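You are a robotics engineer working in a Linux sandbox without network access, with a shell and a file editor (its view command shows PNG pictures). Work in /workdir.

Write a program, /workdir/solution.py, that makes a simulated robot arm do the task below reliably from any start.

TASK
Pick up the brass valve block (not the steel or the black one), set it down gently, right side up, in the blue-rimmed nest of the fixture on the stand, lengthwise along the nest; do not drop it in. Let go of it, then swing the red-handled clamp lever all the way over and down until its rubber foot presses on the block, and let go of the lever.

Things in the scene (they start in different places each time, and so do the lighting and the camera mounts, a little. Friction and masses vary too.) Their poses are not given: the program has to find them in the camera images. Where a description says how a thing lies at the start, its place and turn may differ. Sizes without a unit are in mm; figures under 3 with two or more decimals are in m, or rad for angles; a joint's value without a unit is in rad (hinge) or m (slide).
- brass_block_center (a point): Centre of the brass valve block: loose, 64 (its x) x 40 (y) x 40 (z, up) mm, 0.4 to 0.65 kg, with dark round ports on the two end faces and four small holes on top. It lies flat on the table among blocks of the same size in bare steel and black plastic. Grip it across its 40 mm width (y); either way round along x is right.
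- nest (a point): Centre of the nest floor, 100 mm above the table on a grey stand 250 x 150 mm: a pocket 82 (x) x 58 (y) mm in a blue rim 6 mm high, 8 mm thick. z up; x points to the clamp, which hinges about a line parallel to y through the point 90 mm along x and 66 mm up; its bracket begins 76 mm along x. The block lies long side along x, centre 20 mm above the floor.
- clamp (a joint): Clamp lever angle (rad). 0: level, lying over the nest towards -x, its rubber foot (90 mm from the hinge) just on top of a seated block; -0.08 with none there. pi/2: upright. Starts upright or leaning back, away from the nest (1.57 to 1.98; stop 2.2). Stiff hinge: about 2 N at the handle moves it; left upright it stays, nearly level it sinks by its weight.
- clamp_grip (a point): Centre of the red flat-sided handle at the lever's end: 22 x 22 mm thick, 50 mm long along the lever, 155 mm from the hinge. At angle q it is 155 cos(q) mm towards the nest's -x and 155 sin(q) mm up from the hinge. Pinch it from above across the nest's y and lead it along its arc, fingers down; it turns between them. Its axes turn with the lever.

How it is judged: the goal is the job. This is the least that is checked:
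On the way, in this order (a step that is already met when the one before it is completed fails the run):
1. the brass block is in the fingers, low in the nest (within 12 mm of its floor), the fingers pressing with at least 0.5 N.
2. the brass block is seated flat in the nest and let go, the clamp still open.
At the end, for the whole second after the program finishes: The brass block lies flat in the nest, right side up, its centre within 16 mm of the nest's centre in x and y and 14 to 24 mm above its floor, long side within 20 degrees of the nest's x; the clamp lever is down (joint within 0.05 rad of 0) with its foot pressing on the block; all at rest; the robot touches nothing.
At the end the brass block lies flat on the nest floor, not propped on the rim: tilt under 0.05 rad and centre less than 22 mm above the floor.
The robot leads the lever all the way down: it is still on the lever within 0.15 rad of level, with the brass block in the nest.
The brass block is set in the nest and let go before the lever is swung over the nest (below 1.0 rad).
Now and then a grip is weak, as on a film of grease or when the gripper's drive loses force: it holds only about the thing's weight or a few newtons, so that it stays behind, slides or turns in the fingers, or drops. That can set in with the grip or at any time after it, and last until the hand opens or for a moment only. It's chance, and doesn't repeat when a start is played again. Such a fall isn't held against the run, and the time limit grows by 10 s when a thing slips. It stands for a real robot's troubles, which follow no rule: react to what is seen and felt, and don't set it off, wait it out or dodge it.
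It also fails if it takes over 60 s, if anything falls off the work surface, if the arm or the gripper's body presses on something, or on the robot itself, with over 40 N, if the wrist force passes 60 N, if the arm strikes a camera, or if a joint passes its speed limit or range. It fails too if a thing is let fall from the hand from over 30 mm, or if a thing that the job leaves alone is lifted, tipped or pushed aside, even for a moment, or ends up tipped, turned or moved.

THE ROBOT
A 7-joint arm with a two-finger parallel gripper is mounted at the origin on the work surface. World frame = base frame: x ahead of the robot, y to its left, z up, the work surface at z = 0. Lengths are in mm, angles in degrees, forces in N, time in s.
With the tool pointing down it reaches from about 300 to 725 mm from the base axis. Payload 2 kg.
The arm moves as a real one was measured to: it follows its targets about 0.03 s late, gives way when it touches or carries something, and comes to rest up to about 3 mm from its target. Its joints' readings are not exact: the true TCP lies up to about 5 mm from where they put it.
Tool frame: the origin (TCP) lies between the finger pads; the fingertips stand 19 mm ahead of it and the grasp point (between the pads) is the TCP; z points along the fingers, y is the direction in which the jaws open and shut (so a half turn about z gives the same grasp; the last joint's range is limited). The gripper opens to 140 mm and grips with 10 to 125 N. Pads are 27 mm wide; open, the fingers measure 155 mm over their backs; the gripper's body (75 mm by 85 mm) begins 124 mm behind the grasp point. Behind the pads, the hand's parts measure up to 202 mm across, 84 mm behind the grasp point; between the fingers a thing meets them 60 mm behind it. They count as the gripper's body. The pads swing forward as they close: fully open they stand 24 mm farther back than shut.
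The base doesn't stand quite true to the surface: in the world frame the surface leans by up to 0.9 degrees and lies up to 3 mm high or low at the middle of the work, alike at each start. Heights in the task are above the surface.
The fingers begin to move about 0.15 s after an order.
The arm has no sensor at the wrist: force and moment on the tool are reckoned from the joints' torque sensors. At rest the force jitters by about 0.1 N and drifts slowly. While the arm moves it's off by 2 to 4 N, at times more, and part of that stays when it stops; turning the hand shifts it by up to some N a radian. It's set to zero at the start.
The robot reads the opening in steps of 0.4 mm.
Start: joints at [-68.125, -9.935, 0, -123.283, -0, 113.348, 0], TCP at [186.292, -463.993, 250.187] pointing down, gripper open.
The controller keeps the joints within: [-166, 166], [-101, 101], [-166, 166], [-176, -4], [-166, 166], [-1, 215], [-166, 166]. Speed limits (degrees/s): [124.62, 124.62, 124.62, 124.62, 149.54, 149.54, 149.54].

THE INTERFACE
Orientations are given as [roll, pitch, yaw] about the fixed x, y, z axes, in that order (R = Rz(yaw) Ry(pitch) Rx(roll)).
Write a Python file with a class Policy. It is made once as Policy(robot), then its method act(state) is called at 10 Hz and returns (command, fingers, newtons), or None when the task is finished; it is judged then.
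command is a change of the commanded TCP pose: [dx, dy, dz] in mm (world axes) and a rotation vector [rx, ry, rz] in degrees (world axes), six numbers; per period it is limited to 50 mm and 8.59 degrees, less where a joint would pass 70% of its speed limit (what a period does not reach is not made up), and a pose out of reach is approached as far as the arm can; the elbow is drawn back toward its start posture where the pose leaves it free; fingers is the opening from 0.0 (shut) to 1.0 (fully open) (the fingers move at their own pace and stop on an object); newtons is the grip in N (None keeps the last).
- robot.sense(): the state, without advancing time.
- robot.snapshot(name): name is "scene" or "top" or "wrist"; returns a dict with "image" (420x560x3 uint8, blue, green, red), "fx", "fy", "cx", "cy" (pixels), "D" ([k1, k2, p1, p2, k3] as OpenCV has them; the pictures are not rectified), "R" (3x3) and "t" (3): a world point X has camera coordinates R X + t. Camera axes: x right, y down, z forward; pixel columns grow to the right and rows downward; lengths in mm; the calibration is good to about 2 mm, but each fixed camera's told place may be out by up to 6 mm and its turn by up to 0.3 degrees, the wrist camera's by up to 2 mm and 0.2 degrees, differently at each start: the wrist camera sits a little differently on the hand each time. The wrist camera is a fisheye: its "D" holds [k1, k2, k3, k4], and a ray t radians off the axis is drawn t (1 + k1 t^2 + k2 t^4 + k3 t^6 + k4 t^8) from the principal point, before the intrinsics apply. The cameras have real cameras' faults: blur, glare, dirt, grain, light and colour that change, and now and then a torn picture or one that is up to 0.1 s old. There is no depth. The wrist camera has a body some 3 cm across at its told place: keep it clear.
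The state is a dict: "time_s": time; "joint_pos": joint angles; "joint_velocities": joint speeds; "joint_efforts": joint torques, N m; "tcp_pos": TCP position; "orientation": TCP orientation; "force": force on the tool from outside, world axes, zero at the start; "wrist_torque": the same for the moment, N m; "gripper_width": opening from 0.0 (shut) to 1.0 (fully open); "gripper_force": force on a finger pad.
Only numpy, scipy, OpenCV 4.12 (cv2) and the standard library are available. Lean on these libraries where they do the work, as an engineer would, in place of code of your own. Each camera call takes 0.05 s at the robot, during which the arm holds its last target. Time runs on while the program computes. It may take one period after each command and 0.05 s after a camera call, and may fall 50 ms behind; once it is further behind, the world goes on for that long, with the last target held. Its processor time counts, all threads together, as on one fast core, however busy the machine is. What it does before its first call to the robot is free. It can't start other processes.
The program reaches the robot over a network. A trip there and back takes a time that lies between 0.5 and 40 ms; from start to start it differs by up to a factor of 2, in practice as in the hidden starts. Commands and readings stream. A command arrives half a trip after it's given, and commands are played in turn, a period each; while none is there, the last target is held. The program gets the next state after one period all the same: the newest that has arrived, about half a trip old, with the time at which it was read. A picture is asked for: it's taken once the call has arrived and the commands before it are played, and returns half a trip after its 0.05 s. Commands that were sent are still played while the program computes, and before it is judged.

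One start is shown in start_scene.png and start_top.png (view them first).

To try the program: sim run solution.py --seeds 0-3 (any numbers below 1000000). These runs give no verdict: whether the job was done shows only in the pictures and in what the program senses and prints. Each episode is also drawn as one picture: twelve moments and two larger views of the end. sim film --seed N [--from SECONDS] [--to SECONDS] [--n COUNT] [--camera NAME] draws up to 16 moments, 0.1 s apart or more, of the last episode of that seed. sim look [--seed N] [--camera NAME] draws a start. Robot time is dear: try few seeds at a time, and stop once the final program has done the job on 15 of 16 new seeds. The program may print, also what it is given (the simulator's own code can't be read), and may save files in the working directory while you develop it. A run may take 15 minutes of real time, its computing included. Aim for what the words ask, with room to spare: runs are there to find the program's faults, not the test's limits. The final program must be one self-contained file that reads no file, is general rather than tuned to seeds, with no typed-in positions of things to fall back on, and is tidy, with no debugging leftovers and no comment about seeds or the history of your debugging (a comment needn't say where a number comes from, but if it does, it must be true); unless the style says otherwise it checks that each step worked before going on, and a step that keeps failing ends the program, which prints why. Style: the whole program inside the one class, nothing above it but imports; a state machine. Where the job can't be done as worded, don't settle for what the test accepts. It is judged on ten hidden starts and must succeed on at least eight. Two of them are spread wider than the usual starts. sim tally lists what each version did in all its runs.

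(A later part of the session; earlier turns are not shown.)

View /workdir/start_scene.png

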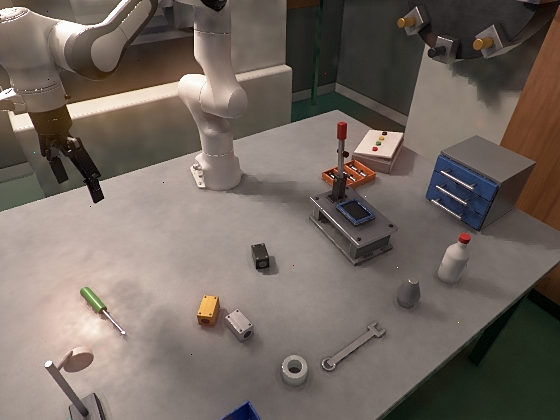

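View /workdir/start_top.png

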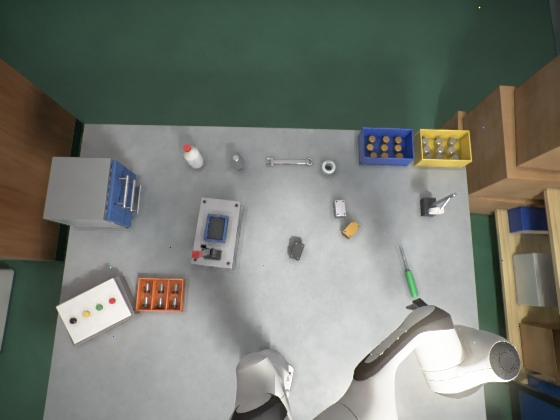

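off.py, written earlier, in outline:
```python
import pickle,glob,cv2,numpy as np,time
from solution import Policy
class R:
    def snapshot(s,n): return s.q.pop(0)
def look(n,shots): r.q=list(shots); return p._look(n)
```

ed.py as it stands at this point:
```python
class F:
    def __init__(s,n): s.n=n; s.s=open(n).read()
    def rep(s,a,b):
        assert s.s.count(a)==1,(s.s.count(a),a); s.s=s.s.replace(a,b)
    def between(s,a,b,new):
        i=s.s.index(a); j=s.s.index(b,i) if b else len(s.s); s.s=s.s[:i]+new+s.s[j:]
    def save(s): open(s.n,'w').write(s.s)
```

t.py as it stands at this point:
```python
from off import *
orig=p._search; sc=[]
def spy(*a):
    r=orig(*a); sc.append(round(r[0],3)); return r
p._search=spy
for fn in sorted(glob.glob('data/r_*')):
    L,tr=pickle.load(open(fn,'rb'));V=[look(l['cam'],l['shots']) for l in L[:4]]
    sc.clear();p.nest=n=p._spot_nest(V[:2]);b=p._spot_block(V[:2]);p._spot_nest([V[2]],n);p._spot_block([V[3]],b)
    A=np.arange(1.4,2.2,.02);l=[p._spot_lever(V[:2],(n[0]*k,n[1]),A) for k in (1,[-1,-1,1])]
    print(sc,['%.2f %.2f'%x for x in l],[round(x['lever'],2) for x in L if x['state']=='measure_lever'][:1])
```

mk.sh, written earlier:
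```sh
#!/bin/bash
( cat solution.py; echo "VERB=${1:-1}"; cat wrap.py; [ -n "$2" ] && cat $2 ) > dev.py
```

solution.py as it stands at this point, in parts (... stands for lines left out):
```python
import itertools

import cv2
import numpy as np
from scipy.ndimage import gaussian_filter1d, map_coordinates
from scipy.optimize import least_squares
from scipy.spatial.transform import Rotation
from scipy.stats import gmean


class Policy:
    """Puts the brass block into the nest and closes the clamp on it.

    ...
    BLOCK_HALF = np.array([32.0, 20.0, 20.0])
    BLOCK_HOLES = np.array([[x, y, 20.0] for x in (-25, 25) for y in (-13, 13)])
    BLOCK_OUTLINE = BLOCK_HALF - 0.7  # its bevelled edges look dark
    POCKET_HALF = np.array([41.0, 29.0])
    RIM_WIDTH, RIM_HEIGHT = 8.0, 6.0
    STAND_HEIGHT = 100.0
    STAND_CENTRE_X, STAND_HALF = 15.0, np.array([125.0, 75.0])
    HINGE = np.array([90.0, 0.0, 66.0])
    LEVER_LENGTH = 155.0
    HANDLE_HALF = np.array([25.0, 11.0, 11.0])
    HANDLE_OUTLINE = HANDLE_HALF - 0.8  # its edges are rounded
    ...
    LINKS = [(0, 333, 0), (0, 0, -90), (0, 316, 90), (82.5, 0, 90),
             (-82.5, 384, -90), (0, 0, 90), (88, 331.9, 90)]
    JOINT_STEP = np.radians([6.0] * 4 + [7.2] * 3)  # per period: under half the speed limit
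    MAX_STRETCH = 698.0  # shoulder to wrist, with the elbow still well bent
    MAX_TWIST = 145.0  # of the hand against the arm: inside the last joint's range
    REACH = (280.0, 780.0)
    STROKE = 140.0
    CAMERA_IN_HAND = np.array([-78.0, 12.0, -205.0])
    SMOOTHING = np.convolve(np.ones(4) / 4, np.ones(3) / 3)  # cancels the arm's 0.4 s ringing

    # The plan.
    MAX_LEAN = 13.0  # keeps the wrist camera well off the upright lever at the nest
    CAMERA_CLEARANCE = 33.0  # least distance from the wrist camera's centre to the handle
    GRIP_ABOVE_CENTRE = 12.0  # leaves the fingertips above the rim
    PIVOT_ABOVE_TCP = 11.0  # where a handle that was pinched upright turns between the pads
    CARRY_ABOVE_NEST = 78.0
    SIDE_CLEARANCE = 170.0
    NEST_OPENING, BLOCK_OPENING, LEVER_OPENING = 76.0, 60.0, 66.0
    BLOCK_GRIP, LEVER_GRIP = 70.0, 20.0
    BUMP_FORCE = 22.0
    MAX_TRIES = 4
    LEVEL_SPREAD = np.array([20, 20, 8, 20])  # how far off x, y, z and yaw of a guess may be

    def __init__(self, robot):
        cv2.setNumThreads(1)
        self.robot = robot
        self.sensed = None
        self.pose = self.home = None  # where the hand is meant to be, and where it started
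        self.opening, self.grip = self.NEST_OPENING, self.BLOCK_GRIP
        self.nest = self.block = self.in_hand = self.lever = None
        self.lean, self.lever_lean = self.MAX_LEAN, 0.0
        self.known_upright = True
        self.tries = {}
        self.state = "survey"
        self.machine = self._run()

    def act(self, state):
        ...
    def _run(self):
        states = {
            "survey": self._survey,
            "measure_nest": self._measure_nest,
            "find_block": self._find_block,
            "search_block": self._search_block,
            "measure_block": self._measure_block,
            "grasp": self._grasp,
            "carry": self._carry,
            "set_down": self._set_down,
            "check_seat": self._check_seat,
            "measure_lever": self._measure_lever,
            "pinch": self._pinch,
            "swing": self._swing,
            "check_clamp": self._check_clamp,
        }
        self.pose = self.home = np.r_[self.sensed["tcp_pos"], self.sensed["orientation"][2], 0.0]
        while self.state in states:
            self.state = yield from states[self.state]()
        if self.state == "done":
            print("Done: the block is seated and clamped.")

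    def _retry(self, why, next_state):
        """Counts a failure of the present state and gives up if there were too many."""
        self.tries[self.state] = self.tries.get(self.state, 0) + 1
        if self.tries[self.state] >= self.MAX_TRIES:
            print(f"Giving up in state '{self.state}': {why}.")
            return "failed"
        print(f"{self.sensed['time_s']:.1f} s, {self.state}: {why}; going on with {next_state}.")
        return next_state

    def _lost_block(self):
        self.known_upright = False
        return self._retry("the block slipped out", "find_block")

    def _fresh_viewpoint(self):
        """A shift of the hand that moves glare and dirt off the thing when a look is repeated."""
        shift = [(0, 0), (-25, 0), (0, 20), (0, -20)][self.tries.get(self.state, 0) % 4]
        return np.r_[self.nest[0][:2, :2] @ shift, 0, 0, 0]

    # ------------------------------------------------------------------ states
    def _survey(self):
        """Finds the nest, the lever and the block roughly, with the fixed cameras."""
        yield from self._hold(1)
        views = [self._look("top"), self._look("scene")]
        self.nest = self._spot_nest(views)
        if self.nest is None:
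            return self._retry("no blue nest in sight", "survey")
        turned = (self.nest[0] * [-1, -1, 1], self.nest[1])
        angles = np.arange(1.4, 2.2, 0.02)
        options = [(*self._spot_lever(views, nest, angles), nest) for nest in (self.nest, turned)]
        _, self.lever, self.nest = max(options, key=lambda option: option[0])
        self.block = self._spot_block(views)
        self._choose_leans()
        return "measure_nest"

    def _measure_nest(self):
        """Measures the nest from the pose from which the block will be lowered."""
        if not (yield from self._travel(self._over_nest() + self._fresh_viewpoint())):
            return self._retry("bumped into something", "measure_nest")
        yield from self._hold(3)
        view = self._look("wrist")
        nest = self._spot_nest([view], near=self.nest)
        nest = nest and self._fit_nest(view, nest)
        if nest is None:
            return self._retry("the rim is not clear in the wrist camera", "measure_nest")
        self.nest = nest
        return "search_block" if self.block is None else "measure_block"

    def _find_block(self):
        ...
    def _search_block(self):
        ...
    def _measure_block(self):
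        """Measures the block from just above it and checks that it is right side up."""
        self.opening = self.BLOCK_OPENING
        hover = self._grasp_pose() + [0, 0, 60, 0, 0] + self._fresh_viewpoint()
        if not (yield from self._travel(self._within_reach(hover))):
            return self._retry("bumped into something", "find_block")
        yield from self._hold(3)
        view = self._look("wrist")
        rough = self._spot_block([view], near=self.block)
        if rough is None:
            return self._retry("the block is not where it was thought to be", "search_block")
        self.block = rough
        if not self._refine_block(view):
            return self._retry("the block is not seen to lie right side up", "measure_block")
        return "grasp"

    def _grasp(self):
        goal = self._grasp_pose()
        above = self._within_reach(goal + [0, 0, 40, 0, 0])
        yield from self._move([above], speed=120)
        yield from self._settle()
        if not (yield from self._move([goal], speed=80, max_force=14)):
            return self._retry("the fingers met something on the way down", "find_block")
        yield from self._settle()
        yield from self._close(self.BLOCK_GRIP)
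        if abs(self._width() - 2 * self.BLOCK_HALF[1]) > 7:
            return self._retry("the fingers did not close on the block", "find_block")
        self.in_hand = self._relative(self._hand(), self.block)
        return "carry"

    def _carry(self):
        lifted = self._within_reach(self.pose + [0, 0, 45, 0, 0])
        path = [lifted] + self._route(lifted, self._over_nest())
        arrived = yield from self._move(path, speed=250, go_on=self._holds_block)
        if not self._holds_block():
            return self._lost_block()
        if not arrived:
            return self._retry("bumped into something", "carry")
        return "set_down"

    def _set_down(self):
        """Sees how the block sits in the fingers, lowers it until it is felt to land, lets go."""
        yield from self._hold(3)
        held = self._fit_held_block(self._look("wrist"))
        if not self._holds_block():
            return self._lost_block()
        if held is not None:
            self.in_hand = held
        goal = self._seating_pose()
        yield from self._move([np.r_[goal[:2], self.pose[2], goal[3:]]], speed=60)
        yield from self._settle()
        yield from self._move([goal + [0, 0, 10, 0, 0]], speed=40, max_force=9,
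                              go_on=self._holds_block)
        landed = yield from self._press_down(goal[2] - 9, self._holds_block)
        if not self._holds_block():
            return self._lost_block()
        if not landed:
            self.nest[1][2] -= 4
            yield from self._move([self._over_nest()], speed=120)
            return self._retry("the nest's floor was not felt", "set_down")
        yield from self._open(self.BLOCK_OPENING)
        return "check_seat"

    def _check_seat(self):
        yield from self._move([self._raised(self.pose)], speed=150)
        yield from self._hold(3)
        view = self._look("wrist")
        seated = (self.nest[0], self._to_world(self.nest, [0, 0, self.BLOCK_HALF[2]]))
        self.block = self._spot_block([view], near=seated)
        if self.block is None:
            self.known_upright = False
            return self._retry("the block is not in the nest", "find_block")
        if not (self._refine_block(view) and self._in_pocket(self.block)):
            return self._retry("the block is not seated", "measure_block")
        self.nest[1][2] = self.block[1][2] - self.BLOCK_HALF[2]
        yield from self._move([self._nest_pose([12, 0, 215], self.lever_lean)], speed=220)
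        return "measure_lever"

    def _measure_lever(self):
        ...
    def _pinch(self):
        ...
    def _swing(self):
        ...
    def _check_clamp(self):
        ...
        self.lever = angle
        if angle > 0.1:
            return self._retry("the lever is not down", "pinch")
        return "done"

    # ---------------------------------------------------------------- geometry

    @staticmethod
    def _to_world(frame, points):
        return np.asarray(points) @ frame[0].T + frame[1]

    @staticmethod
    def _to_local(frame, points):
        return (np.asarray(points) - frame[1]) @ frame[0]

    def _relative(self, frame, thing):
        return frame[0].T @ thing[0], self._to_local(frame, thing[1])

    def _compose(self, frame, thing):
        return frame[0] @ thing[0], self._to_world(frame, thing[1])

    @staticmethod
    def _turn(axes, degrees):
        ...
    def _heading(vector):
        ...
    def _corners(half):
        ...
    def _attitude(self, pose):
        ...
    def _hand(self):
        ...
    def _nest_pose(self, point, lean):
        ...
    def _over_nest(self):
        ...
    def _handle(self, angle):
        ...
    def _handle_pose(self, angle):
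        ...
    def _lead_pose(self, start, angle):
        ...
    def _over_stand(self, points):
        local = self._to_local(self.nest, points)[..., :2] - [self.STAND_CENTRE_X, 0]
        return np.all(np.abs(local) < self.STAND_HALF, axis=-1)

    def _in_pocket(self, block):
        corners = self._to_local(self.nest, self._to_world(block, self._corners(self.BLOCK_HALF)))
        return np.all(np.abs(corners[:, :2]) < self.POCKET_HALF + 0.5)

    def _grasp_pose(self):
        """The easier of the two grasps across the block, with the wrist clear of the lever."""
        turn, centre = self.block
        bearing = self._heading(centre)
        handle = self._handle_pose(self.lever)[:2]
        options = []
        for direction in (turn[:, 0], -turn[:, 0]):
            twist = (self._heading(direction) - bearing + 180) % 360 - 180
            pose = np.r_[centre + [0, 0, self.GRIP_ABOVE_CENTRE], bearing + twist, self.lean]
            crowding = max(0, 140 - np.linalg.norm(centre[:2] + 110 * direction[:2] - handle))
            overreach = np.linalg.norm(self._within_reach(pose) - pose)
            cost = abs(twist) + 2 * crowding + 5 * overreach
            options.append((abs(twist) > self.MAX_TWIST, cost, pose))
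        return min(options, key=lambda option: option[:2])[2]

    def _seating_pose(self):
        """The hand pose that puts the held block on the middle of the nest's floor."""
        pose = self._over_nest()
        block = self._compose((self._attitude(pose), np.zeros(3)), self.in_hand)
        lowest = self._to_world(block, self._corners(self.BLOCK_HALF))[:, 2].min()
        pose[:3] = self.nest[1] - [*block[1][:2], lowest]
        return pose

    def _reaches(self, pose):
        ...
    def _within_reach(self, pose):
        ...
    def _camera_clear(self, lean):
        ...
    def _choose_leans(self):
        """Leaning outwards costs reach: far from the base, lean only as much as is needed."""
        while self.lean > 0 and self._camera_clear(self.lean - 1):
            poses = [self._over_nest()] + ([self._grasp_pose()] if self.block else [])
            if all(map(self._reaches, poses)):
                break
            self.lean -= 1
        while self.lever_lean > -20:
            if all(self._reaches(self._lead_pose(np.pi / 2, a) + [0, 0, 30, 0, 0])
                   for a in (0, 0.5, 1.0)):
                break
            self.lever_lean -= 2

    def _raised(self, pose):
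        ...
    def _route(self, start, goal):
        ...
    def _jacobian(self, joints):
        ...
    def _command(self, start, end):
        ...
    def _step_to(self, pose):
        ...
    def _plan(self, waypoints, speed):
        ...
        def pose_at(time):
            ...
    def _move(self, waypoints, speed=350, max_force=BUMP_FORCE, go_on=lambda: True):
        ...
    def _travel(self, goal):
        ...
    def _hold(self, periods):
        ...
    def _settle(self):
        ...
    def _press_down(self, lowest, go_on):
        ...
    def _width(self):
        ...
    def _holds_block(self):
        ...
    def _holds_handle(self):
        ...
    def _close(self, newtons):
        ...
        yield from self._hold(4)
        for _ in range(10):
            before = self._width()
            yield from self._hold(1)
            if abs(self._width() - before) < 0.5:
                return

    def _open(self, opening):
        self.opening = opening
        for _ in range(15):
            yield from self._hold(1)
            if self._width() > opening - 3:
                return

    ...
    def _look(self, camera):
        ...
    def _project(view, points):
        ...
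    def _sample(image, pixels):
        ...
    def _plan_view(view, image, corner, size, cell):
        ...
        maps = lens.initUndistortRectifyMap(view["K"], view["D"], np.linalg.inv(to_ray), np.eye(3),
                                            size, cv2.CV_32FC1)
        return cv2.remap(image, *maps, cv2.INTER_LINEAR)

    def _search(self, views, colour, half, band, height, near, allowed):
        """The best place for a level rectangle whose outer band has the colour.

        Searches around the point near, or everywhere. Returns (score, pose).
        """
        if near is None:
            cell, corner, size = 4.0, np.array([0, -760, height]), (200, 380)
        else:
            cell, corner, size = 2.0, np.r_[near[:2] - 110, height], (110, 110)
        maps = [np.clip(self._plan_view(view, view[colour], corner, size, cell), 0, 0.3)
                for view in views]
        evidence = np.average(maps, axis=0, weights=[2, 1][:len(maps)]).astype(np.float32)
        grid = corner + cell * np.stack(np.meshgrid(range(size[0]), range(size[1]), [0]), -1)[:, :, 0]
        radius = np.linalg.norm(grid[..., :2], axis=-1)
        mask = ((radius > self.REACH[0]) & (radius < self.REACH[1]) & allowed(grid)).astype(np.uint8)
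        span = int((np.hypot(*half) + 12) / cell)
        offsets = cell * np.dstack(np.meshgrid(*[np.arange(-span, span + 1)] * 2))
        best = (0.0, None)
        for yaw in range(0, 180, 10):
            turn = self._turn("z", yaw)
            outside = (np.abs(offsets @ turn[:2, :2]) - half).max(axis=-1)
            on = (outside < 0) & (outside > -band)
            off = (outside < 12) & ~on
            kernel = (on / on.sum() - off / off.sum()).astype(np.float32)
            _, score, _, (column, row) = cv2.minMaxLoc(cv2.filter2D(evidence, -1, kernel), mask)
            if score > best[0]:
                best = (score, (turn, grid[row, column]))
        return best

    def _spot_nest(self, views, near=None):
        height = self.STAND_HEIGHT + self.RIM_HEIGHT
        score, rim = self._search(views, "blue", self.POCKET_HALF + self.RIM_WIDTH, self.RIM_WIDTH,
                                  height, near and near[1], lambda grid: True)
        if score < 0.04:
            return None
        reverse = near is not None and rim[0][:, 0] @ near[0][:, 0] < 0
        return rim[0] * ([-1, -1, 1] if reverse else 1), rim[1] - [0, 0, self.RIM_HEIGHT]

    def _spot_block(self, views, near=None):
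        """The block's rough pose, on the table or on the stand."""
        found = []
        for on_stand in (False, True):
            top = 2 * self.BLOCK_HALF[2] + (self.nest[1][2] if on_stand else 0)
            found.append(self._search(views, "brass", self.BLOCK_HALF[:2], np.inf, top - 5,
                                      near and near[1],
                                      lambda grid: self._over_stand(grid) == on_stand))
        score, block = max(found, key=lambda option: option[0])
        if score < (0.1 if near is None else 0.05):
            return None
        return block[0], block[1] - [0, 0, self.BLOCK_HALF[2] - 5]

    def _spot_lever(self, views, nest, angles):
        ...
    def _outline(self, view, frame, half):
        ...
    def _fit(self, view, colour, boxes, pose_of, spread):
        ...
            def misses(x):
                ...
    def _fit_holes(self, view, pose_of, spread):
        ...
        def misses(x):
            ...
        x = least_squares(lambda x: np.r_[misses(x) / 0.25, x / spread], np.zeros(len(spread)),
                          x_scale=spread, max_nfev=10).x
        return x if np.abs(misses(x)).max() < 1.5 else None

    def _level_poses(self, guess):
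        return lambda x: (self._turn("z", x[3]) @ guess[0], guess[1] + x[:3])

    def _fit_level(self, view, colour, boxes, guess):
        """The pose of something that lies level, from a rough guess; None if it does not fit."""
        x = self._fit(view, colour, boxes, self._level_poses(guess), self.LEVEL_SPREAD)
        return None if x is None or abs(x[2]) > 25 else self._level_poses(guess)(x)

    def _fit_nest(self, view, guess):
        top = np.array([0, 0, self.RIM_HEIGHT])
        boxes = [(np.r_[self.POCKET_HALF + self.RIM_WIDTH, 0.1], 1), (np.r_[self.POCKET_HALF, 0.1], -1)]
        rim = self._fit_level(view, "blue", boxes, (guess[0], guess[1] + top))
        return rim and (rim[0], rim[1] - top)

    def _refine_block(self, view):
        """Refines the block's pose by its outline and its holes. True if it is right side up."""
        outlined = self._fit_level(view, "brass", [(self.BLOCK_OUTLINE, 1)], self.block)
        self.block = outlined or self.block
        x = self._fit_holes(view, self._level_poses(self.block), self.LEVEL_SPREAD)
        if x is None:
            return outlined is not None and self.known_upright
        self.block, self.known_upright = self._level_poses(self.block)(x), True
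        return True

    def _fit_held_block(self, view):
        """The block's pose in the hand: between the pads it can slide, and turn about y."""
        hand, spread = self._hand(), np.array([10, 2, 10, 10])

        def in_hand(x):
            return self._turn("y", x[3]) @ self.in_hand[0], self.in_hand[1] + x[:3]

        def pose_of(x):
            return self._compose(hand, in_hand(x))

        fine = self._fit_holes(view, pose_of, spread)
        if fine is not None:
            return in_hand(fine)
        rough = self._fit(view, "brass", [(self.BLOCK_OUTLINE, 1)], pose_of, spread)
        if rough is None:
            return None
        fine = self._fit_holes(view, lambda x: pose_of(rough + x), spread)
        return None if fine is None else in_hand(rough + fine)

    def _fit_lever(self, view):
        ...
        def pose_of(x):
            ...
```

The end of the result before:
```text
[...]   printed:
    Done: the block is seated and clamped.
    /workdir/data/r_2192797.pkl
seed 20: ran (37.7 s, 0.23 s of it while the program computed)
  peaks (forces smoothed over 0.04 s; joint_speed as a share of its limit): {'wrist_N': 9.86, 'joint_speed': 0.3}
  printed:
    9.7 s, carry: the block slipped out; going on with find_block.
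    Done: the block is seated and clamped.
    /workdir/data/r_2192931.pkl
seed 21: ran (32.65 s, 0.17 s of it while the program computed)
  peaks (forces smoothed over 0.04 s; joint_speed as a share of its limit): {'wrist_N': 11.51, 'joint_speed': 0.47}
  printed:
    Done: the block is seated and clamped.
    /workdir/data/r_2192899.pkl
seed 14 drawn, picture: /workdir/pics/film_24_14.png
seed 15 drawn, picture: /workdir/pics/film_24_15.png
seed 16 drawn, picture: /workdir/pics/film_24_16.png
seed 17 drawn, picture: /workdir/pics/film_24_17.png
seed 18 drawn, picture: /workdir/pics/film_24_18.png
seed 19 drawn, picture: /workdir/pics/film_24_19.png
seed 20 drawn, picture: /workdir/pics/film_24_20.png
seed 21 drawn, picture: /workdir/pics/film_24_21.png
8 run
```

```bash
cd /workdir; cat > sm.py <<'E'
from off import *
import sys
for fn in sys.argv[1:]:
    L,tr=pickle.load(open(fn,'rb'));p.nest=L[-1]['nest']
    ch=[(s,round(st['time_s'],1)) for i,(s,st,_) in enumerate(tr) if i==0 or tr[i-1][0]!=s]
    b=L[-1]['block']; rel=p._relative(p.nest,b)
    print(fn,f(p.nest),'blk in nest',rel[1],round((p._heading(rel[0][:,0])+90)%180-90,1),' '.join('%s%.1f'%(s[:2]+s[-2:],t) for s,t in ch))
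E
python3 sm.py data/r_2192*; python3 -c "
import cv2,numpy as np
I=[cv2.imread(f'pics/film_24_{s}.png')[675:,:600] for s in range(14,22)]
cv2.imwrite('a.png',np.vstack([np.hstack([i[:,100:500] for i in I[k:k+4]]) for k in (0,4)]))"
```

View /workdir/a.png

```text
data/r_2192414.pkl [625.  206.4  96.4 173.7] blk in nest [ 0.  0. 20.] -0.1 suey0.0 mest0.1 meck3.8 grsp5.8 cary9.2 sewn11.4 chat15.9 meer18.5 pich20.1 swng22.4 chmp28.3 done29.8
data/r_2192452.pkl [501.6 301.9  96.6 161.7] blk in nest [ 0.3  0.9 20. ] 0.0 suey0.0 mest0.1 meck3.8 grsp7.4 cary13.6 sewn17.3 chat21.9 meer24.4 pich25.9 swng28.2 chmp33.8 done35.3
data/r_2192455.pkl [ 612.6  228.1   95.1 -165.7] blk in nest [ 0.1  0.1 20. ] -0.2 suey0.0 mest0.1 meck4.0 grsp7.7 cary10.6 sewn14.2 chat18.0 meer20.5 pich22.1 swng24.2 chmp30.4 done31.9
data/r_2192547.pkl [571.1 166.3  97.1 174.6] blk in nest [-0.1 -0.1 20. ] -0.2 suey0.0 mest0.1 meck3.6 grsp5.8 cary9.2 fick9.7 meck11.3 grsp12.6 cary15.5 sewn18.0 chat22.6 meer25.2 pich26.7 swng28.9 chmp34.3 done35.7
data/r_2192777.pkl [474.7 248.3  96.5 163.1] blk in nest [-0.8  0.4 20. ] -0.2 suey0.0 mest0.1 meck3.7 grsp6.4 cary9.3 sewn12.3 chat16.8 meer19.3 pich20.8 swng23.0 chmp28.5 done29.9
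data/r_2192797.pkl [584.1 300.9  94.9 162.2] blk in nest [-0.6  0.7 20. ] -0.6 suey0.0 mest0.1 meck3.9 grsp6.3 cary9.1 sewn11.7 chat16.3 meer18.9 pich20.4 swng22.6 chmp28.1 done29.5
data/r_2192899.pkl [580.  211.8  96.8 163.4] blk in nest [ 0.9  0.3 20. ] -0.2 suey0.0 mest0.1 meck3.7 grsp6.6 cary10.0 sewn13.1 chat17.6 meer20.1 pich21.7 swng23.9 chmp29.7 done31.2
data/r_2192931.pkl [ 538.1   82.5   97.2 -179.1] blk in nest [ 0.1  0.  20. ] 0.3 suey0.0 mest0.1 meck3.4 grsp5.6 cary9.2 fick9.7 meck11.3 grsp12.8 cary15.7 sewn18.2 chat23.0 meer25.6 pich27.1 swng29.3 chmp34.8 done36.2
```

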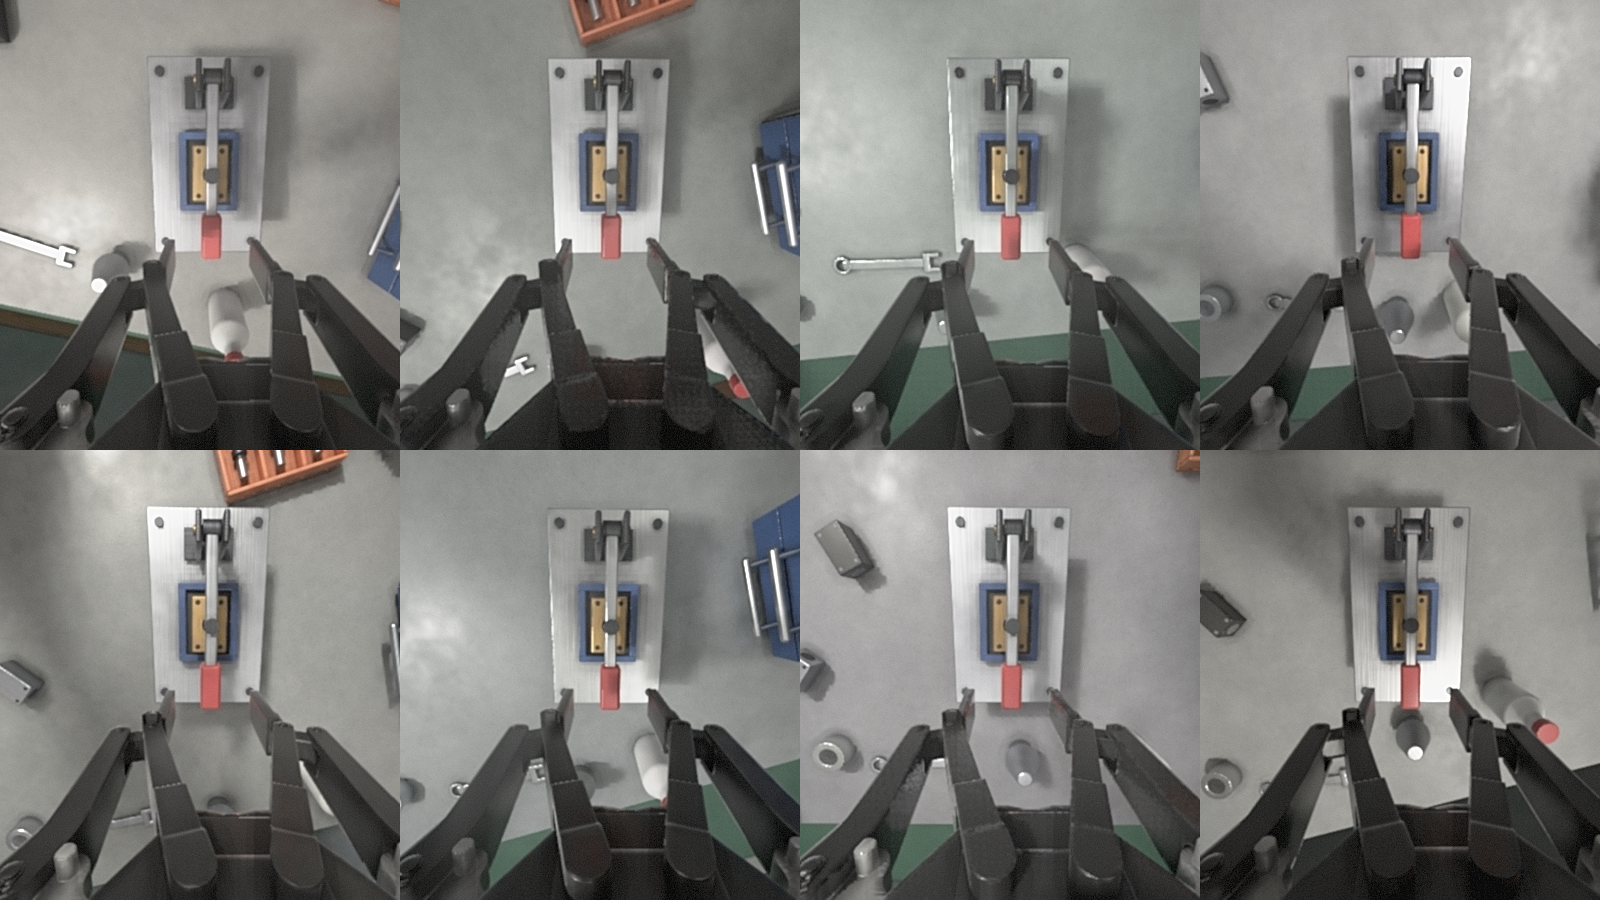

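```bash
cd /workdir; python3 - <<'E'
import pickle
L,tr=pickle.load(open('data/r_2192452.pkl','rb'))
print([(round(st['time_s'],1),po[2:4].round().tolist()) for s,st,po in tr if s=='grasp'][::8])
from ed import F
f=F('solution.py')
f.between("    def _grasp_pose(","    def _seating_pose",'''    def _grasp_pose(self, block):
        """The grasp across the block with the hand leaning towards the block's +x."""
        turn, centre = block
        bearing = self._heading(centre)
        twist = (self._heading(turn[:, 0]) - bearing + 180) % 360 - 180
        return np.r_[centre + [0, 0, self.GRIP_ABOVE_CENTRE], bearing + twist, self.lean]

    def _best_way_round(self, block):
        """The block's pose or its half turn: the easier grasp, with the wrist off the lever."""
        def cost(option):
            pose = self._grasp_pose(option)
            twist = abs(pose[3] - self._heading(pose))
            wrist = self._to_world(option, [110, 0, 0])[:2]
            crowding = max(0, 140 - np.linalg.norm(wrist - self._handle_pose(self.lever)[:2]))
            overreach = np.linalg.norm(self._within_reach(pose) - pose)
            return twist > self.MAX_TWIST, twist + 2 * crowding + 5 * overreach

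        return min(block, self._half_turned(block), key=cost)

''')
f.rep('''    @staticmethod
    def _turn(''','''    @staticmethod
    def _half_turned(thing):
        return thing[0] * [-1, -1, 1], thing[1]

    @staticmethod
    def _turn(''')
f.rep('''        turned = (self.nest[0] * [-1, -1, 1], self.nest[1])
''','')
f.rep('''(*self._spot_lever(views, nest, angles), nest) for nest in (self.nest, turned)]''','''(*self._spot_lever(views, nest, angles), nest)
                   for nest in (self.nest, self._half_turned(self.nest))]''')
f.rep('''        hover = self._grasp_pose() +''','''        self.block = self._best_way_round(self.block)
        hover = self._grasp_pose(self.block) +''')
f.rep("goal = self._grasp_pose()","goal = self._grasp_pose(self.block)")
f.rep('''            poses = [self._over_nest()] + ([self._grasp_pose()] if self.block else [])
''','''            poses = [self._over_nest()]
            if self.block is not None:
                poses.append(self._grasp_pose(self._best_way_round(self.block)))
''')
f.rep("Searches around the point near, or everywhere. Returns (score, pose).","Searches around the pose near, or everywhere. Returns (score, pose).")
f.rep("np.r_[near[:2] - 110, height]","np.r_[near[1][:2] - 110, height]")
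f.rep('''        for yaw in range(0, 180, 10):
''','''        for yaw in np.arange(-90, 90, 10) + (0 if near is None else self._heading(near[0][:, 0])):
''')
f.between("                                  height, near and near[1]","    def _spot_block",'''                                  height, near, lambda grid: True)
        return None if score < 0.04 else (rim[0], rim[1] - [0, 0, self.RIM_HEIGHT])

''')
f.rep('''np.inf, top - 5,
                                      near and near[1],
''','''np.inf, top - 5, near,
''')
f.rep('''        yield from self._open(self.BLOCK_OPENING)
        return "check_seat"
''','''        centre = self._compose(self._hand(), self.in_hand)[1]
        landed_high = self._to_local(self.nest, centre)[2] > self.BLOCK_HALF[2] + 8
        yield from self._open(self.BLOCK_OPENING)
        if landed_high:
            self.known_upright = False
            return self._retry("the block came down askew", "find_block")
        return "check_seat"
''')
f.save()
E
t(){ (echo "PLANS=[$2]"; cat inj.py; echo "$3") > i_$1.py; ./mk.sh 1 i_$1.py; cp dev.py dev_$1.py; sim run dev_$1.py --seeds $1 | cut -c1-170 | grep -v -e '  fit' -e '  holes'; }
t 15 "('carry',2.75,41.0,0.5)" &
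sleep 1; wait; t 7 "('carry',2.15,41.0,0.5)" "Policy.MAX_STRETCH=605"; t 22 "('carry',2.4,39.7,0.8)"
```

```text
[(7.4, [92.0, -130.0]), (8.4, [88.0, -91.0]), (9.2, [83.0, -43.0]), (10.0, [77.0, 5.0]), (10.8, [73.0, 45.0]), (11.6, [60.0, 46.0]), (12.4, [33.0, 46.0]), (13.2, [33.0, 46.0])]
seed 15: ran (23.84 s, 0.21 s of it while the program computed)
  peaks (forces smoothed over 0.04 s; joint_speed as a share of its limit): {'wrist_N': 8.17, 'joint_speed': 0.38}
  printed:
    0.0 -> survey tcp [ 186.  -463.4  249.4] nest None block None q None w 139.9
    0.1 -> measure_nest tcp [ 186.  -463.4  249.4] nest [504. 300. 100. 160.] block [ 380. -328.   20.   50.] q 1.8 w 139.9
    INJECT ('carry', 2.75, 41.0, 0.5)
    3.8 -> measure_block tcp [504.9 299.  176.9] nest [501.6 301.9  95.  161.7] block [ 380. -328.   20. -130.] q 1.8 w 76.0
    7.4 -> grasp tcp [ 379.8 -328.2   91.8] nest [501.6 301.9  95.  161.7] block [ 377.1 -323.5   20.7 -133.7] q 1.8 w 60.1
    10.3 -> carry tcp [ 377.8 -324.3   34.5] nest [501.6 301.9  95.  161.7] block [ 377.1 -323.5   20.7 -133.7] q 1.8 w 37.0
    13.9 s, carry: the block slipped out; going on with find_block.
    13.9 -> find_block tcp [500.5 300.1 172.8] nest [501.6 301.9  95.  161.7] block [ 377.1 -323.5   20.7 -133.7] q 1.8 w 8.3
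    14.6 -> measure_block tcp [502.2 299.6 172. ] nest [501.6 301.9  95.  161.7] block [376.  60.  20.  50.] q 1.8 w 60.1
    17.5 s, measure_block: the block is not seen to lie right side up; going on with measure_block.
    19.1 s, measure_block: the block is not seen to lie right side up; going on with measure_block.
    20.7 s, measure_block: the block is not seen to lie right side up; going on with measure_block.
    Giving up in state 'measure_block': the block is not seen to lie right side up.
    22.4 -> failed tcp [388.7  82.1  82.7] nest [501.6 301.9  95.  161.7] block [381.2  61.6  16.2  53.8] q 1.8 w 60.1
    /workdir/data/r_2193776.pkl
seed 15 drawn, picture: /workdir/pics/film_25_15.png
1 run
seed 7: ran (38.18 s, 0.22 s of it while the program computed)
  peaks (forces smoothed over 0.04 s; joint_speed as a share of its limit): {'wrist_N': 12.26, 'joint_speed': 0.49}
  printed:
    0.0 -> survey tcp [ 186.  -463.4  249.3] nest None block None q None w 139.9
    0.1 -> measure_nest tcp [ 186.  -463.4  249.4] nest [596. 128. 100. 170.] block [ 544. -256.   20.   30.] q 1.9 w 139.9
    INJECT ('carry', 2.15, 41.0, 0.5)
    3.6 -> measure_block tcp [596.8 126.8 177. ] nest [597.1 131.8  93.8 168.9] block [ 544. -256.   20.   30.] q 1.9 w 76.0
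    6.1 -> grasp tcp [ 544.2 -257.2   92. ] nest [597.1 131.8  93.8 168.9] block [ 544.2 -251.8   19.2   29.4] q 1.9 w 60.1
    9.4 -> carry tcp [ 544.8 -251.2   31.8] nest [597.1 131.8  93.8 168.9] block [ 544.2 -251.8   19.2   29.4] q 1.9 w 37.0
    12.2 -> set_down tcp [596.7 131.7 171.2] nest [597.1 131.8  93.8 168.9] block [ 544.2 -251.8   19.2   29.4] q 1.9 w 40.8
    12.4 s, set_down: the block slipped out; going on with find_block.
    12.4 -> find_block tcp [597.2 131.8 171.1] nest [597.1 131.8  93.8 168.9] block [ 544.2 -251.8   19.2   29.4] q 1.9 w 8.3
    13.3 -> measure_block tcp [597.2 131.7 170.8] nest [597.1 131.8  93.8 168.9] block [600.  132.  113.8 -10. ] q 1.9 w 60.1
    14.5 -> grasp tcp [600.4 131.9 185. ] nest [597.1 131.8  93.8 168.9] block [599.5 132.1 116.8  -3.7] q 1.9 w 60.1
    17.4 -> carry tcp [599.9 132.9 129.3] nest [597.1 131.8  93.8 168.9] block [599.5 132.1 116.8  -3.7] q 1.9 w 37.0
    18.3 -> set_down tcp [597.4 131.4 167.7] nest [597.1 131.8  93.8 168.9] block [599.5 132.1 116.8  -3.7] q 1.9 w 37.0
    22.7 -> check_seat tcp [598.2 133.2 126.6] nest [597.1 131.8  93.8 168.9] block [599.5 132.1 116.8  -3.7] q 1.9 w 60.1
    25.3 -> measure_lever tcp [586.1 135.5 315.4] nest [597.1 131.8  96.8 168.9] block [597.7 131.6 116.8 168.7] q 1.9 w 60.1
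    26.9 -> pinch tcp [461.4 160.  342.8] nest [597.1 131.8  96.8 168.9] block [597.7 131.6 116.8 168.7] q 1.942 w 66.1
    29.2 -> swing tcp [453.5 161.5 307.3] nest [597.1 131.8  96.8 168.9] block [597.7 131.6 116.8 168.7] q 1.942 w 21.5
    35.2 -> check_clamp tcp [669.8 117.2 140. ] nest [597.1 131.8  96.8 168.9] block [597.7 131.6 116.8 168.7] q 0.0 w 66.1
    Done: the block is seated and clamped.
    36.7 -> done tcp [661.3 119.  232.3] nest [597.1 131.8  96.8 168.9] block [597.7 131.6 116.8 168.7] q -0.005 w 66.1
    /workdir/data/r_2194172.pkl
seed 7 drawn, picture: /workdir/pics/film_26_7.png
1 run
seed 22: ran (32.67 s, 0.12 s of it while the program computed)
  peaks (forces smoothed over 0.04 s; joint_speed as a share of its limit): {'wrist_N': 9.61, 'joint_speed': 0.33}
  printed:
    0.0 -> survey tcp [ 186.  -463.4  249.3] nest None block None q None w 139.9
    0.1 -> measure_nest tcp [ 186.  -463.4  249.3] nest [ 508.  192.  100. -170.] block [ 408. -396.   20.  -80.] q 1.74 w 139.9
    INJECT ('carry', 2.4, 39.7, 0.8)
    3.7 -> measure_block tcp [509.  190.9 177. ] nest [ 509.2  196.9   94.  -173.8] block [ 408. -396.   20.  -80.] q 1.74 w 76.0
    6.8 -> grasp tcp [ 408.4 -396.    91.5] nest [ 509.2  196.9   94.  -173.8] block [ 414.3 -392.2   19.2  -87.5] q 1.74 w 60.1
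    9.7 -> carry tcp [ 415.2 -392.8   32.4] nest [ 509.2  196.9   94.  -173.8] block [ 414.3 -392.2   19.2  -87.5] q 1.74 w 37.4
    13.2 -> set_down tcp [509.1 195.5 168.6] nest [ 509.2  196.9   94.  -173.8] block [ 414.3 -392.2   19.2  -87.5] q 1.74 w 37.4
    17.8 -> check_seat tcp [509.1 197.1 127.7] nest [ 509.2  196.9   94.  -173.8] block [ 414.3 -392.2   19.2  -87.5] q 1.74 w 60.1
    20.4 -> measure_lever tcp [497.2 196.8 314.3] nest [ 509.2  196.9   95.  -173.8] block [ 508.5  196.2  115.  -174. ] q 1.74 w 60.1
    21.9 -> pinch tcp [394.  184.9 348.1] nest [ 509.2  196.9   95.  -173.8] block [ 508.5  196.2  115.  -174. ] q 1.777 w 66.1
    24.2 -> swing tcp [388.  185.  312.8] nest [ 509.2  196.9   95.  -173.8] block [ 508.5  196.2  115.  -174. ] q 1.777 w 21.5
    29.8 -> check_clamp tcp [583.5 204.4 140.8] nest [ 509.2  196.9   95.  -173.8] block [ 508.5  196.2  115.  -174. ] q 0.0 w 66.1
    Done: the block is seated and clamped.
    31.2 -> done tcp [574.2 204.1 230.5] nest [ 509.2  196.9   95.  -173.8] block [ 508.5  196.2  115.  -174. ] q 0.007 w 66.1
    /workdir/data/r_2194502.pkl
seed 22 drawn, picture: /workdir/pics/film_27_22.png
1 run
```

```bash
cd /workdir; python3 - <<'E'
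import pickle,cv2,numpy as np
L,tr=pickle.load(open('data/r_2193776.pkl','rb'))
cv2.imwrite('a.png',np.hstack([L[i]['shots'][0]['image'] for i in (4,5,6)]))
L,tr=pickle.load(open('data/r_2194172.pkl','rb'))
print(sorted({(s,round(po[4])) for s,st,po in tr if s in('set_down','swing')}))
E
```

View /workdir/a.png

```text
[('set_down', 9), ('swing', -6)]
```

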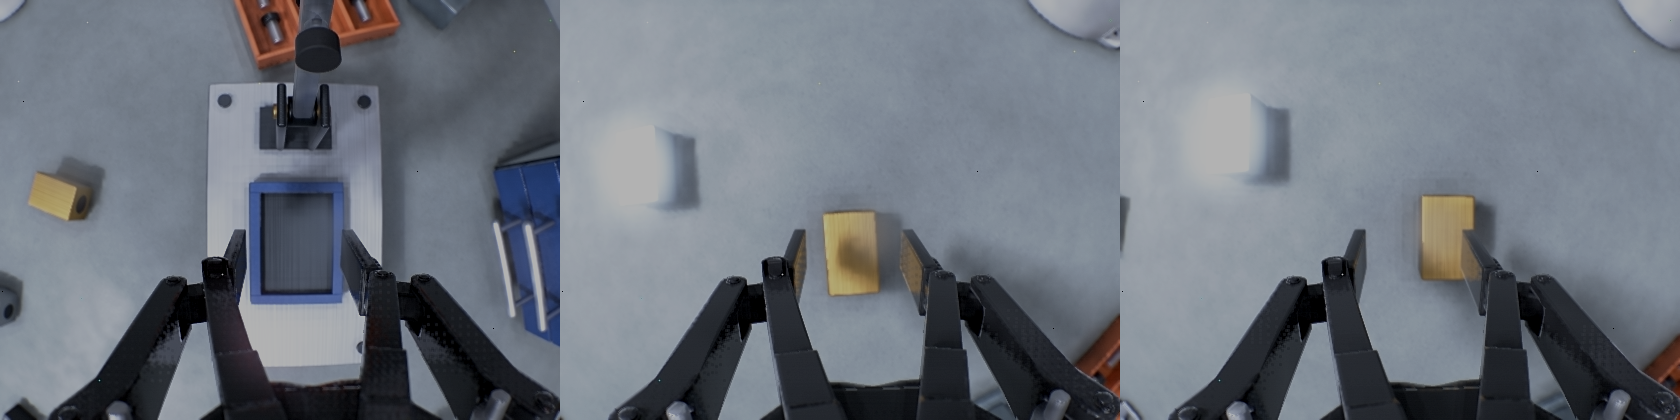

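```bash
cd /workdir; python3 - <<'E'
from ed import F
f=F('solution.py')
f.rep("from scipy.spatial.transform","from scipy.spatial.distance import cdist\nfrom scipy.spatial.transform")
f.rep('''    CAMERA_IN_HAND = np.array([-78.0, 12.0, -205.0])
''','''    CAMERA_IN_HAND = np.array([-78.0, 12.0, -205.0])
    HAND_SPHERES = np.array([[0, 50, -85, 25], [0, -50, -85, 25], [0, 0, -150, 50],
                             [0, 0, -250, 100], [0, 0, -335, 100], [*CAMERA_IN_HAND, 22]])
    BASE_RADIUS = 140.0
''')
f.rep("NEST_OPENING, BLOCK_OPENING, LEVER_OPENING = 76.0, 60.0, 66.0","ROLL = 62.0  # past the tipping point, so that a block let go settles on its next face\n    NEST_OPENING, BLOCK_OPENING, ENDS_OPENING, LEVER_OPENING = 76.0, 60.0, 84.0, 66.0")
f.rep("        self.known_upright = True\n        self.tries","        self.known_upright = True\n        self.holes_side = None  # of a block on its side: +1 away from the wrist camera, or -1\n        self.tries")
f.rep('''            "grasp": self._grasp,
''','''            "find_holes": self._find_holes,
            "roll_block": self._roll_block,
            "grasp": self._grasp,
''')
f.between("    def _fresh_viewpoint","    # -----",'''    def _viewpoint(self, pose):
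        """Varies a viewing pose each time a look is repeated, to move glare off the thing."""
        repeat = self.tries.get(self.state, 0) % 3
        lean = min(pose[4], self.MAX_LEAN - 10 * repeat)
        return self._within_reach(np.r_[pose[:2], pose[2] + 20 * repeat, pose[3], lean])

''')
f.rep("self._over_nest() + self._fresh_viewpoint()","self._viewpoint(self._over_nest())")
f.between("        hover = self._grasp_pose(self.block)","    def _carry(",'''        hover = self._viewpoint(self._grasp_pose(self.block) + [0, 0, 60, 0, 0])
        if not (yield from self._travel(hover)):
            return self._retry("bumped into something", "find_block")
        yield from self._hold(3)
        view = self._look("wrist")
        rough = self._spot_block([view], near=self.block)
        if rough is None:
            again = "search_block" if self.tries.get(self.state) else "measure_block"
            return self._retry("the block is not seen below the hand", again)
        self.block = rough
        if not self._refine_block(view):
            return self._retry("the block's outline is not clear", "measure_block")
        if not self.known_upright:
            return self._retry("the block is not right side up", "find_holes")
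        return "grasp"

    def _find_holes(self):
        """Looks at one long side of a tumbled block. If the holes are not there, takes the other."""
        self.opening = self.ENDS_OPENING
        hovers = [self._end_grasp_pose(lean) + [0, 0, 60, 0, 0] for lean in (-25, -15, -5)]
        hover = max(hovers, key=lambda pose: min(self._clearance(pose), 20))
        if self._clearance(hover) < 0:
            return self._give_up("the block lies on its side too near the clamp to be turned")
        if not (yield from self._travel(self._within_reach(hover))):
            return self._retry("bumped into something", "find_block")
        yield from self._hold(3)
        view = self._look("wrist")
        facing = self._turn("xz", [-90, hover[3] + 90])
        fits = [self._fit_holes(view, self._level_poses((facing, self.block[1] + [0, 0, shift])),
                                self.LEVEL_SPREAD) for shift in (0, -3, 3)]
        self.holes_side = 1 if all(fit is None for fit in fits) else -1
        return "roll_block"

    def _roll_block(self):
        """Takes the block by its ends and rolls it over an edge, the side with the holes upwards."""
        def room(poses):
            return min(min(self._clearance(p), 30) if self._reaches(p) else -1 for p in poses)

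        options = [[self._end_grasp_pose(self.holes_side * lean) for lean in (first, first - self.ROLL)]
                   for first in (31, 22, 40, 13, 49)]
        start, end = max(options, key=room)
        if room([start, end]) < 0:
            return self._give_up("there is no room to roll the block right side up")
        if not (yield from self._grip_at(start, 2 * self.BLOCK_HALF[0])):
            return self._retry("the block's ends could not be gripped", "find_block")
        yield from self._move([start + [0, 0, 18, 0, 0], end + [0, 0, 16, 0, 0]], speed=80)
        yield from self._press_down(end[2] - 8, self._holds_block)
        yield from self._open(self.ENDS_OPENING)
        return "measure_block"

    def _grasp(self):
        if not (yield from self._grip_at(self._grasp_pose(self.block), 2 * self.BLOCK_HALF[1])):
            return self._retry("the block could not be gripped", "find_block")
        self.in_hand = self._relative(self._hand(), self.block)
        return "carry"

''')
f.rep('''    def _open(self''','''    def _grip_at(self, goal, width):
        """Comes down on the block and closes. True if the fingers stop at the given width."""
        yield from self._move([self._within_reach(goal + [0, 0, 40, 0, 0])], speed=120)
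        yield from self._settle()
        if not (yield from self._move([goal], speed=80, max_force=14)):
            return False
        yield from self._settle()
        yield from self._close(self.BLOCK_GRIP)
        return abs(self._width() - width) < 7

    def _open(self''')
f.rep('''            print(f"Giving up in state '{self.state}': {why}.")
            return "failed"
''','''            return self._give_up(why)
''')
f.rep('''    def _retry(self''','''    def _give_up(self, why):
        print(f"Giving up in state '{self.state}': {why}.")
        return "failed"

    def _retry(self''')
f.rep("if not (self._refine_block(view) and self._in_pocket(self.block)):","if not (self._refine_block(view) and self.known_upright and self._in_pocket(self.block)):")
f.rep('''            wrist = self._to_world(option, [110, 0, 0])[:2]
            crowding = max(0, 140 - np.linalg.norm(wrist - self._handle_pose(self.lever)[:2]))
''','''            crowding = max(0, 40 - self._clearance(pose))
''')
f.rep("twist + 2 * crowding","twist + 3 * crowding")
f.rep('''    def _best_way_round(''','''    def _end_grasp_pose(self, lean):
        """The grasp on the block's two ends."""
        turn, centre = self.block
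        bearing = self._heading(centre)
        twist = (self._heading(turn[:, 1]) - bearing + 90) % 180 - 90
        return np.r_[centre + [0, 0, self.GRIP_ABOVE_CENTRE], bearing + twist, lean]

    def _clearance(self, pose):
        """The rough gap between the hand and wrist, and the lever, the stand and the arm's base."""
        centres = self._to_world((self._attitude(pose), pose[:3]), self.HAND_SPHERES[:, :3])
        local = self._to_local(self.nest, centres)
        tip = self._to_world(self._handle(self.lever), [-self.HANDLE_HALF[0], 0, 0])
        to_lever = cdist(local, np.linspace(self.HINGE, tip, 12)).min(axis=1) - 20
        beyond_stand = np.c_[np.abs(local[:, :2] - [self.STAND_CENTRE_X, 0]) - self.STAND_HALF,
                             local[:, 2]]
        to_stand = np.linalg.norm(beyond_stand.clip(0), axis=1)
        to_base = np.linalg.norm(centres[:, :2], axis=1) - self.BASE_RADIUS
        return np.min(np.array([to_lever, to_stand, to_base]) - self.HAND_SPHERES[:, 3])

    def _best_way_round(''')
f.between("    def _fit_level(","    def _fit_held_block",'''    def _fit_nest(self, view, guess):
        top = np.array([0, 0, self.RIM_HEIGHT])
        boxes = [(np.r_[self.POCKET_HALF + self.RIM_WIDTH, 0.1], 1), (np.r_[self.POCKET_HALF, 0.1], -1)]
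        rim_of = self._level_poses((guess[0], guess[1] + top))
        x = self._fit(view, "blue", boxes, rim_of, self.LEVEL_SPREAD)
        return None if x is None or abs(x[2]) > 20 else self._level_poses(guess)(x)

    def _refine_block(self, view):
        """Refines the block's pose by its outline, then its holes. False if neither fits.

        Only the holes give a good height, and only they show that it is right side up.
        """
        pose_of = self._level_poses(self.block)
        outline = self._fit(view, "brass", [(self.BLOCK_OUTLINE, 1)], pose_of,
                            self.LEVEL_SPREAD * [1, 1, 0.03, 1])
        if outline is not None:
            self.block = pose_of(outline)
        pose_of = self._level_poses(self.block)
        holes = self._fit_holes(view, pose_of, self.LEVEL_SPREAD)
        if holes is not None:
            self.block, self.known_upright = pose_of(holes), True
        return outline is not None or holes is not None

''')
f.save()
E
cat > t.py <<'E'
from off import *
print(p._turn('xz',[-90,0+90]).round(2))
for fn in sorted(glob.glob('data/r_*')):
    L,tr=pickle.load(open(fn,'rb'));o=[]
    for l in L:
        if l['state'] in('measure_block','check_seat'):
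            p.nest=l['nest'];p.lever=l['lever'];v=look('wrist',l['shots']);p.known_upright=False
            near=l['block'] if l['state']=='measure_block' else (p.nest[0],p.nest[1]+[0,0,20])
            p.block=p._spot_block([v],near);out=p._fit(v,'brass',[(p.BLOCK_OUTLINE,1)],p._level_poses(p.block),p.LEVEL_SPREAD*[1,1,.03,1]) is not None
            ok=p._refine_block(v);o.append('%d%d z%.0f c%.0f'%(out,p.known_upright,p.block[1][2],p._clearance(p._grasp_pose(p._best_way_round(p.block)))))
    print(o)
E
python3 t.py
```

```text
[[ 0. -0. -1.]
 [ 1.  0.  0.]
 [ 0. -1.  0.]]
['11 z19 c380', '11 z115 c59']
['11 z20 c205', '11 z117 c56']
['11 z19 c380', '11 z115 c58']
['11 z17 c71', '11 z114 c59']
['11 z19 c227', '11 z117 c75']
['11 z18 c207', '11 z115 c36']
['11 z21 c365', '11 z117 c32']
['11 z17 c148', '11 z116 c68']
['11 z20 c240', '11 z116 c49']
['11 z18 c306', '11 z17 c85', '11 z115 c78']
['11 z20 c358', '11 z20 c361', '11 z116 c67', '11 z117 c72']
['11 z19 c272', '11 z116 c69']
['11 z17 c106', '11 z116 c72']
['11 z21 c263', '11 z117 c59']
['11 z19 c265', '11 z115 c81']
['11 z19 c155', '11 z19 c156', '11 z117 c49']
['11 z19 c280', '11 z117 c53']
['11 z18 c228', '11 z115 c56']
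['11 z19 c220', '11 z117 c77']
['11 z20 c197', '11 z19 c197', '11 z117 c52']
['11 z21 c263', '10 z20 c107', '10 z20 c105', '10 z20 c106', '10 z20 c107']
['11 z19 c228', '11 z117 c79', '11 z117 c76']
['11 z19 c372', '11 z115 c49']
```

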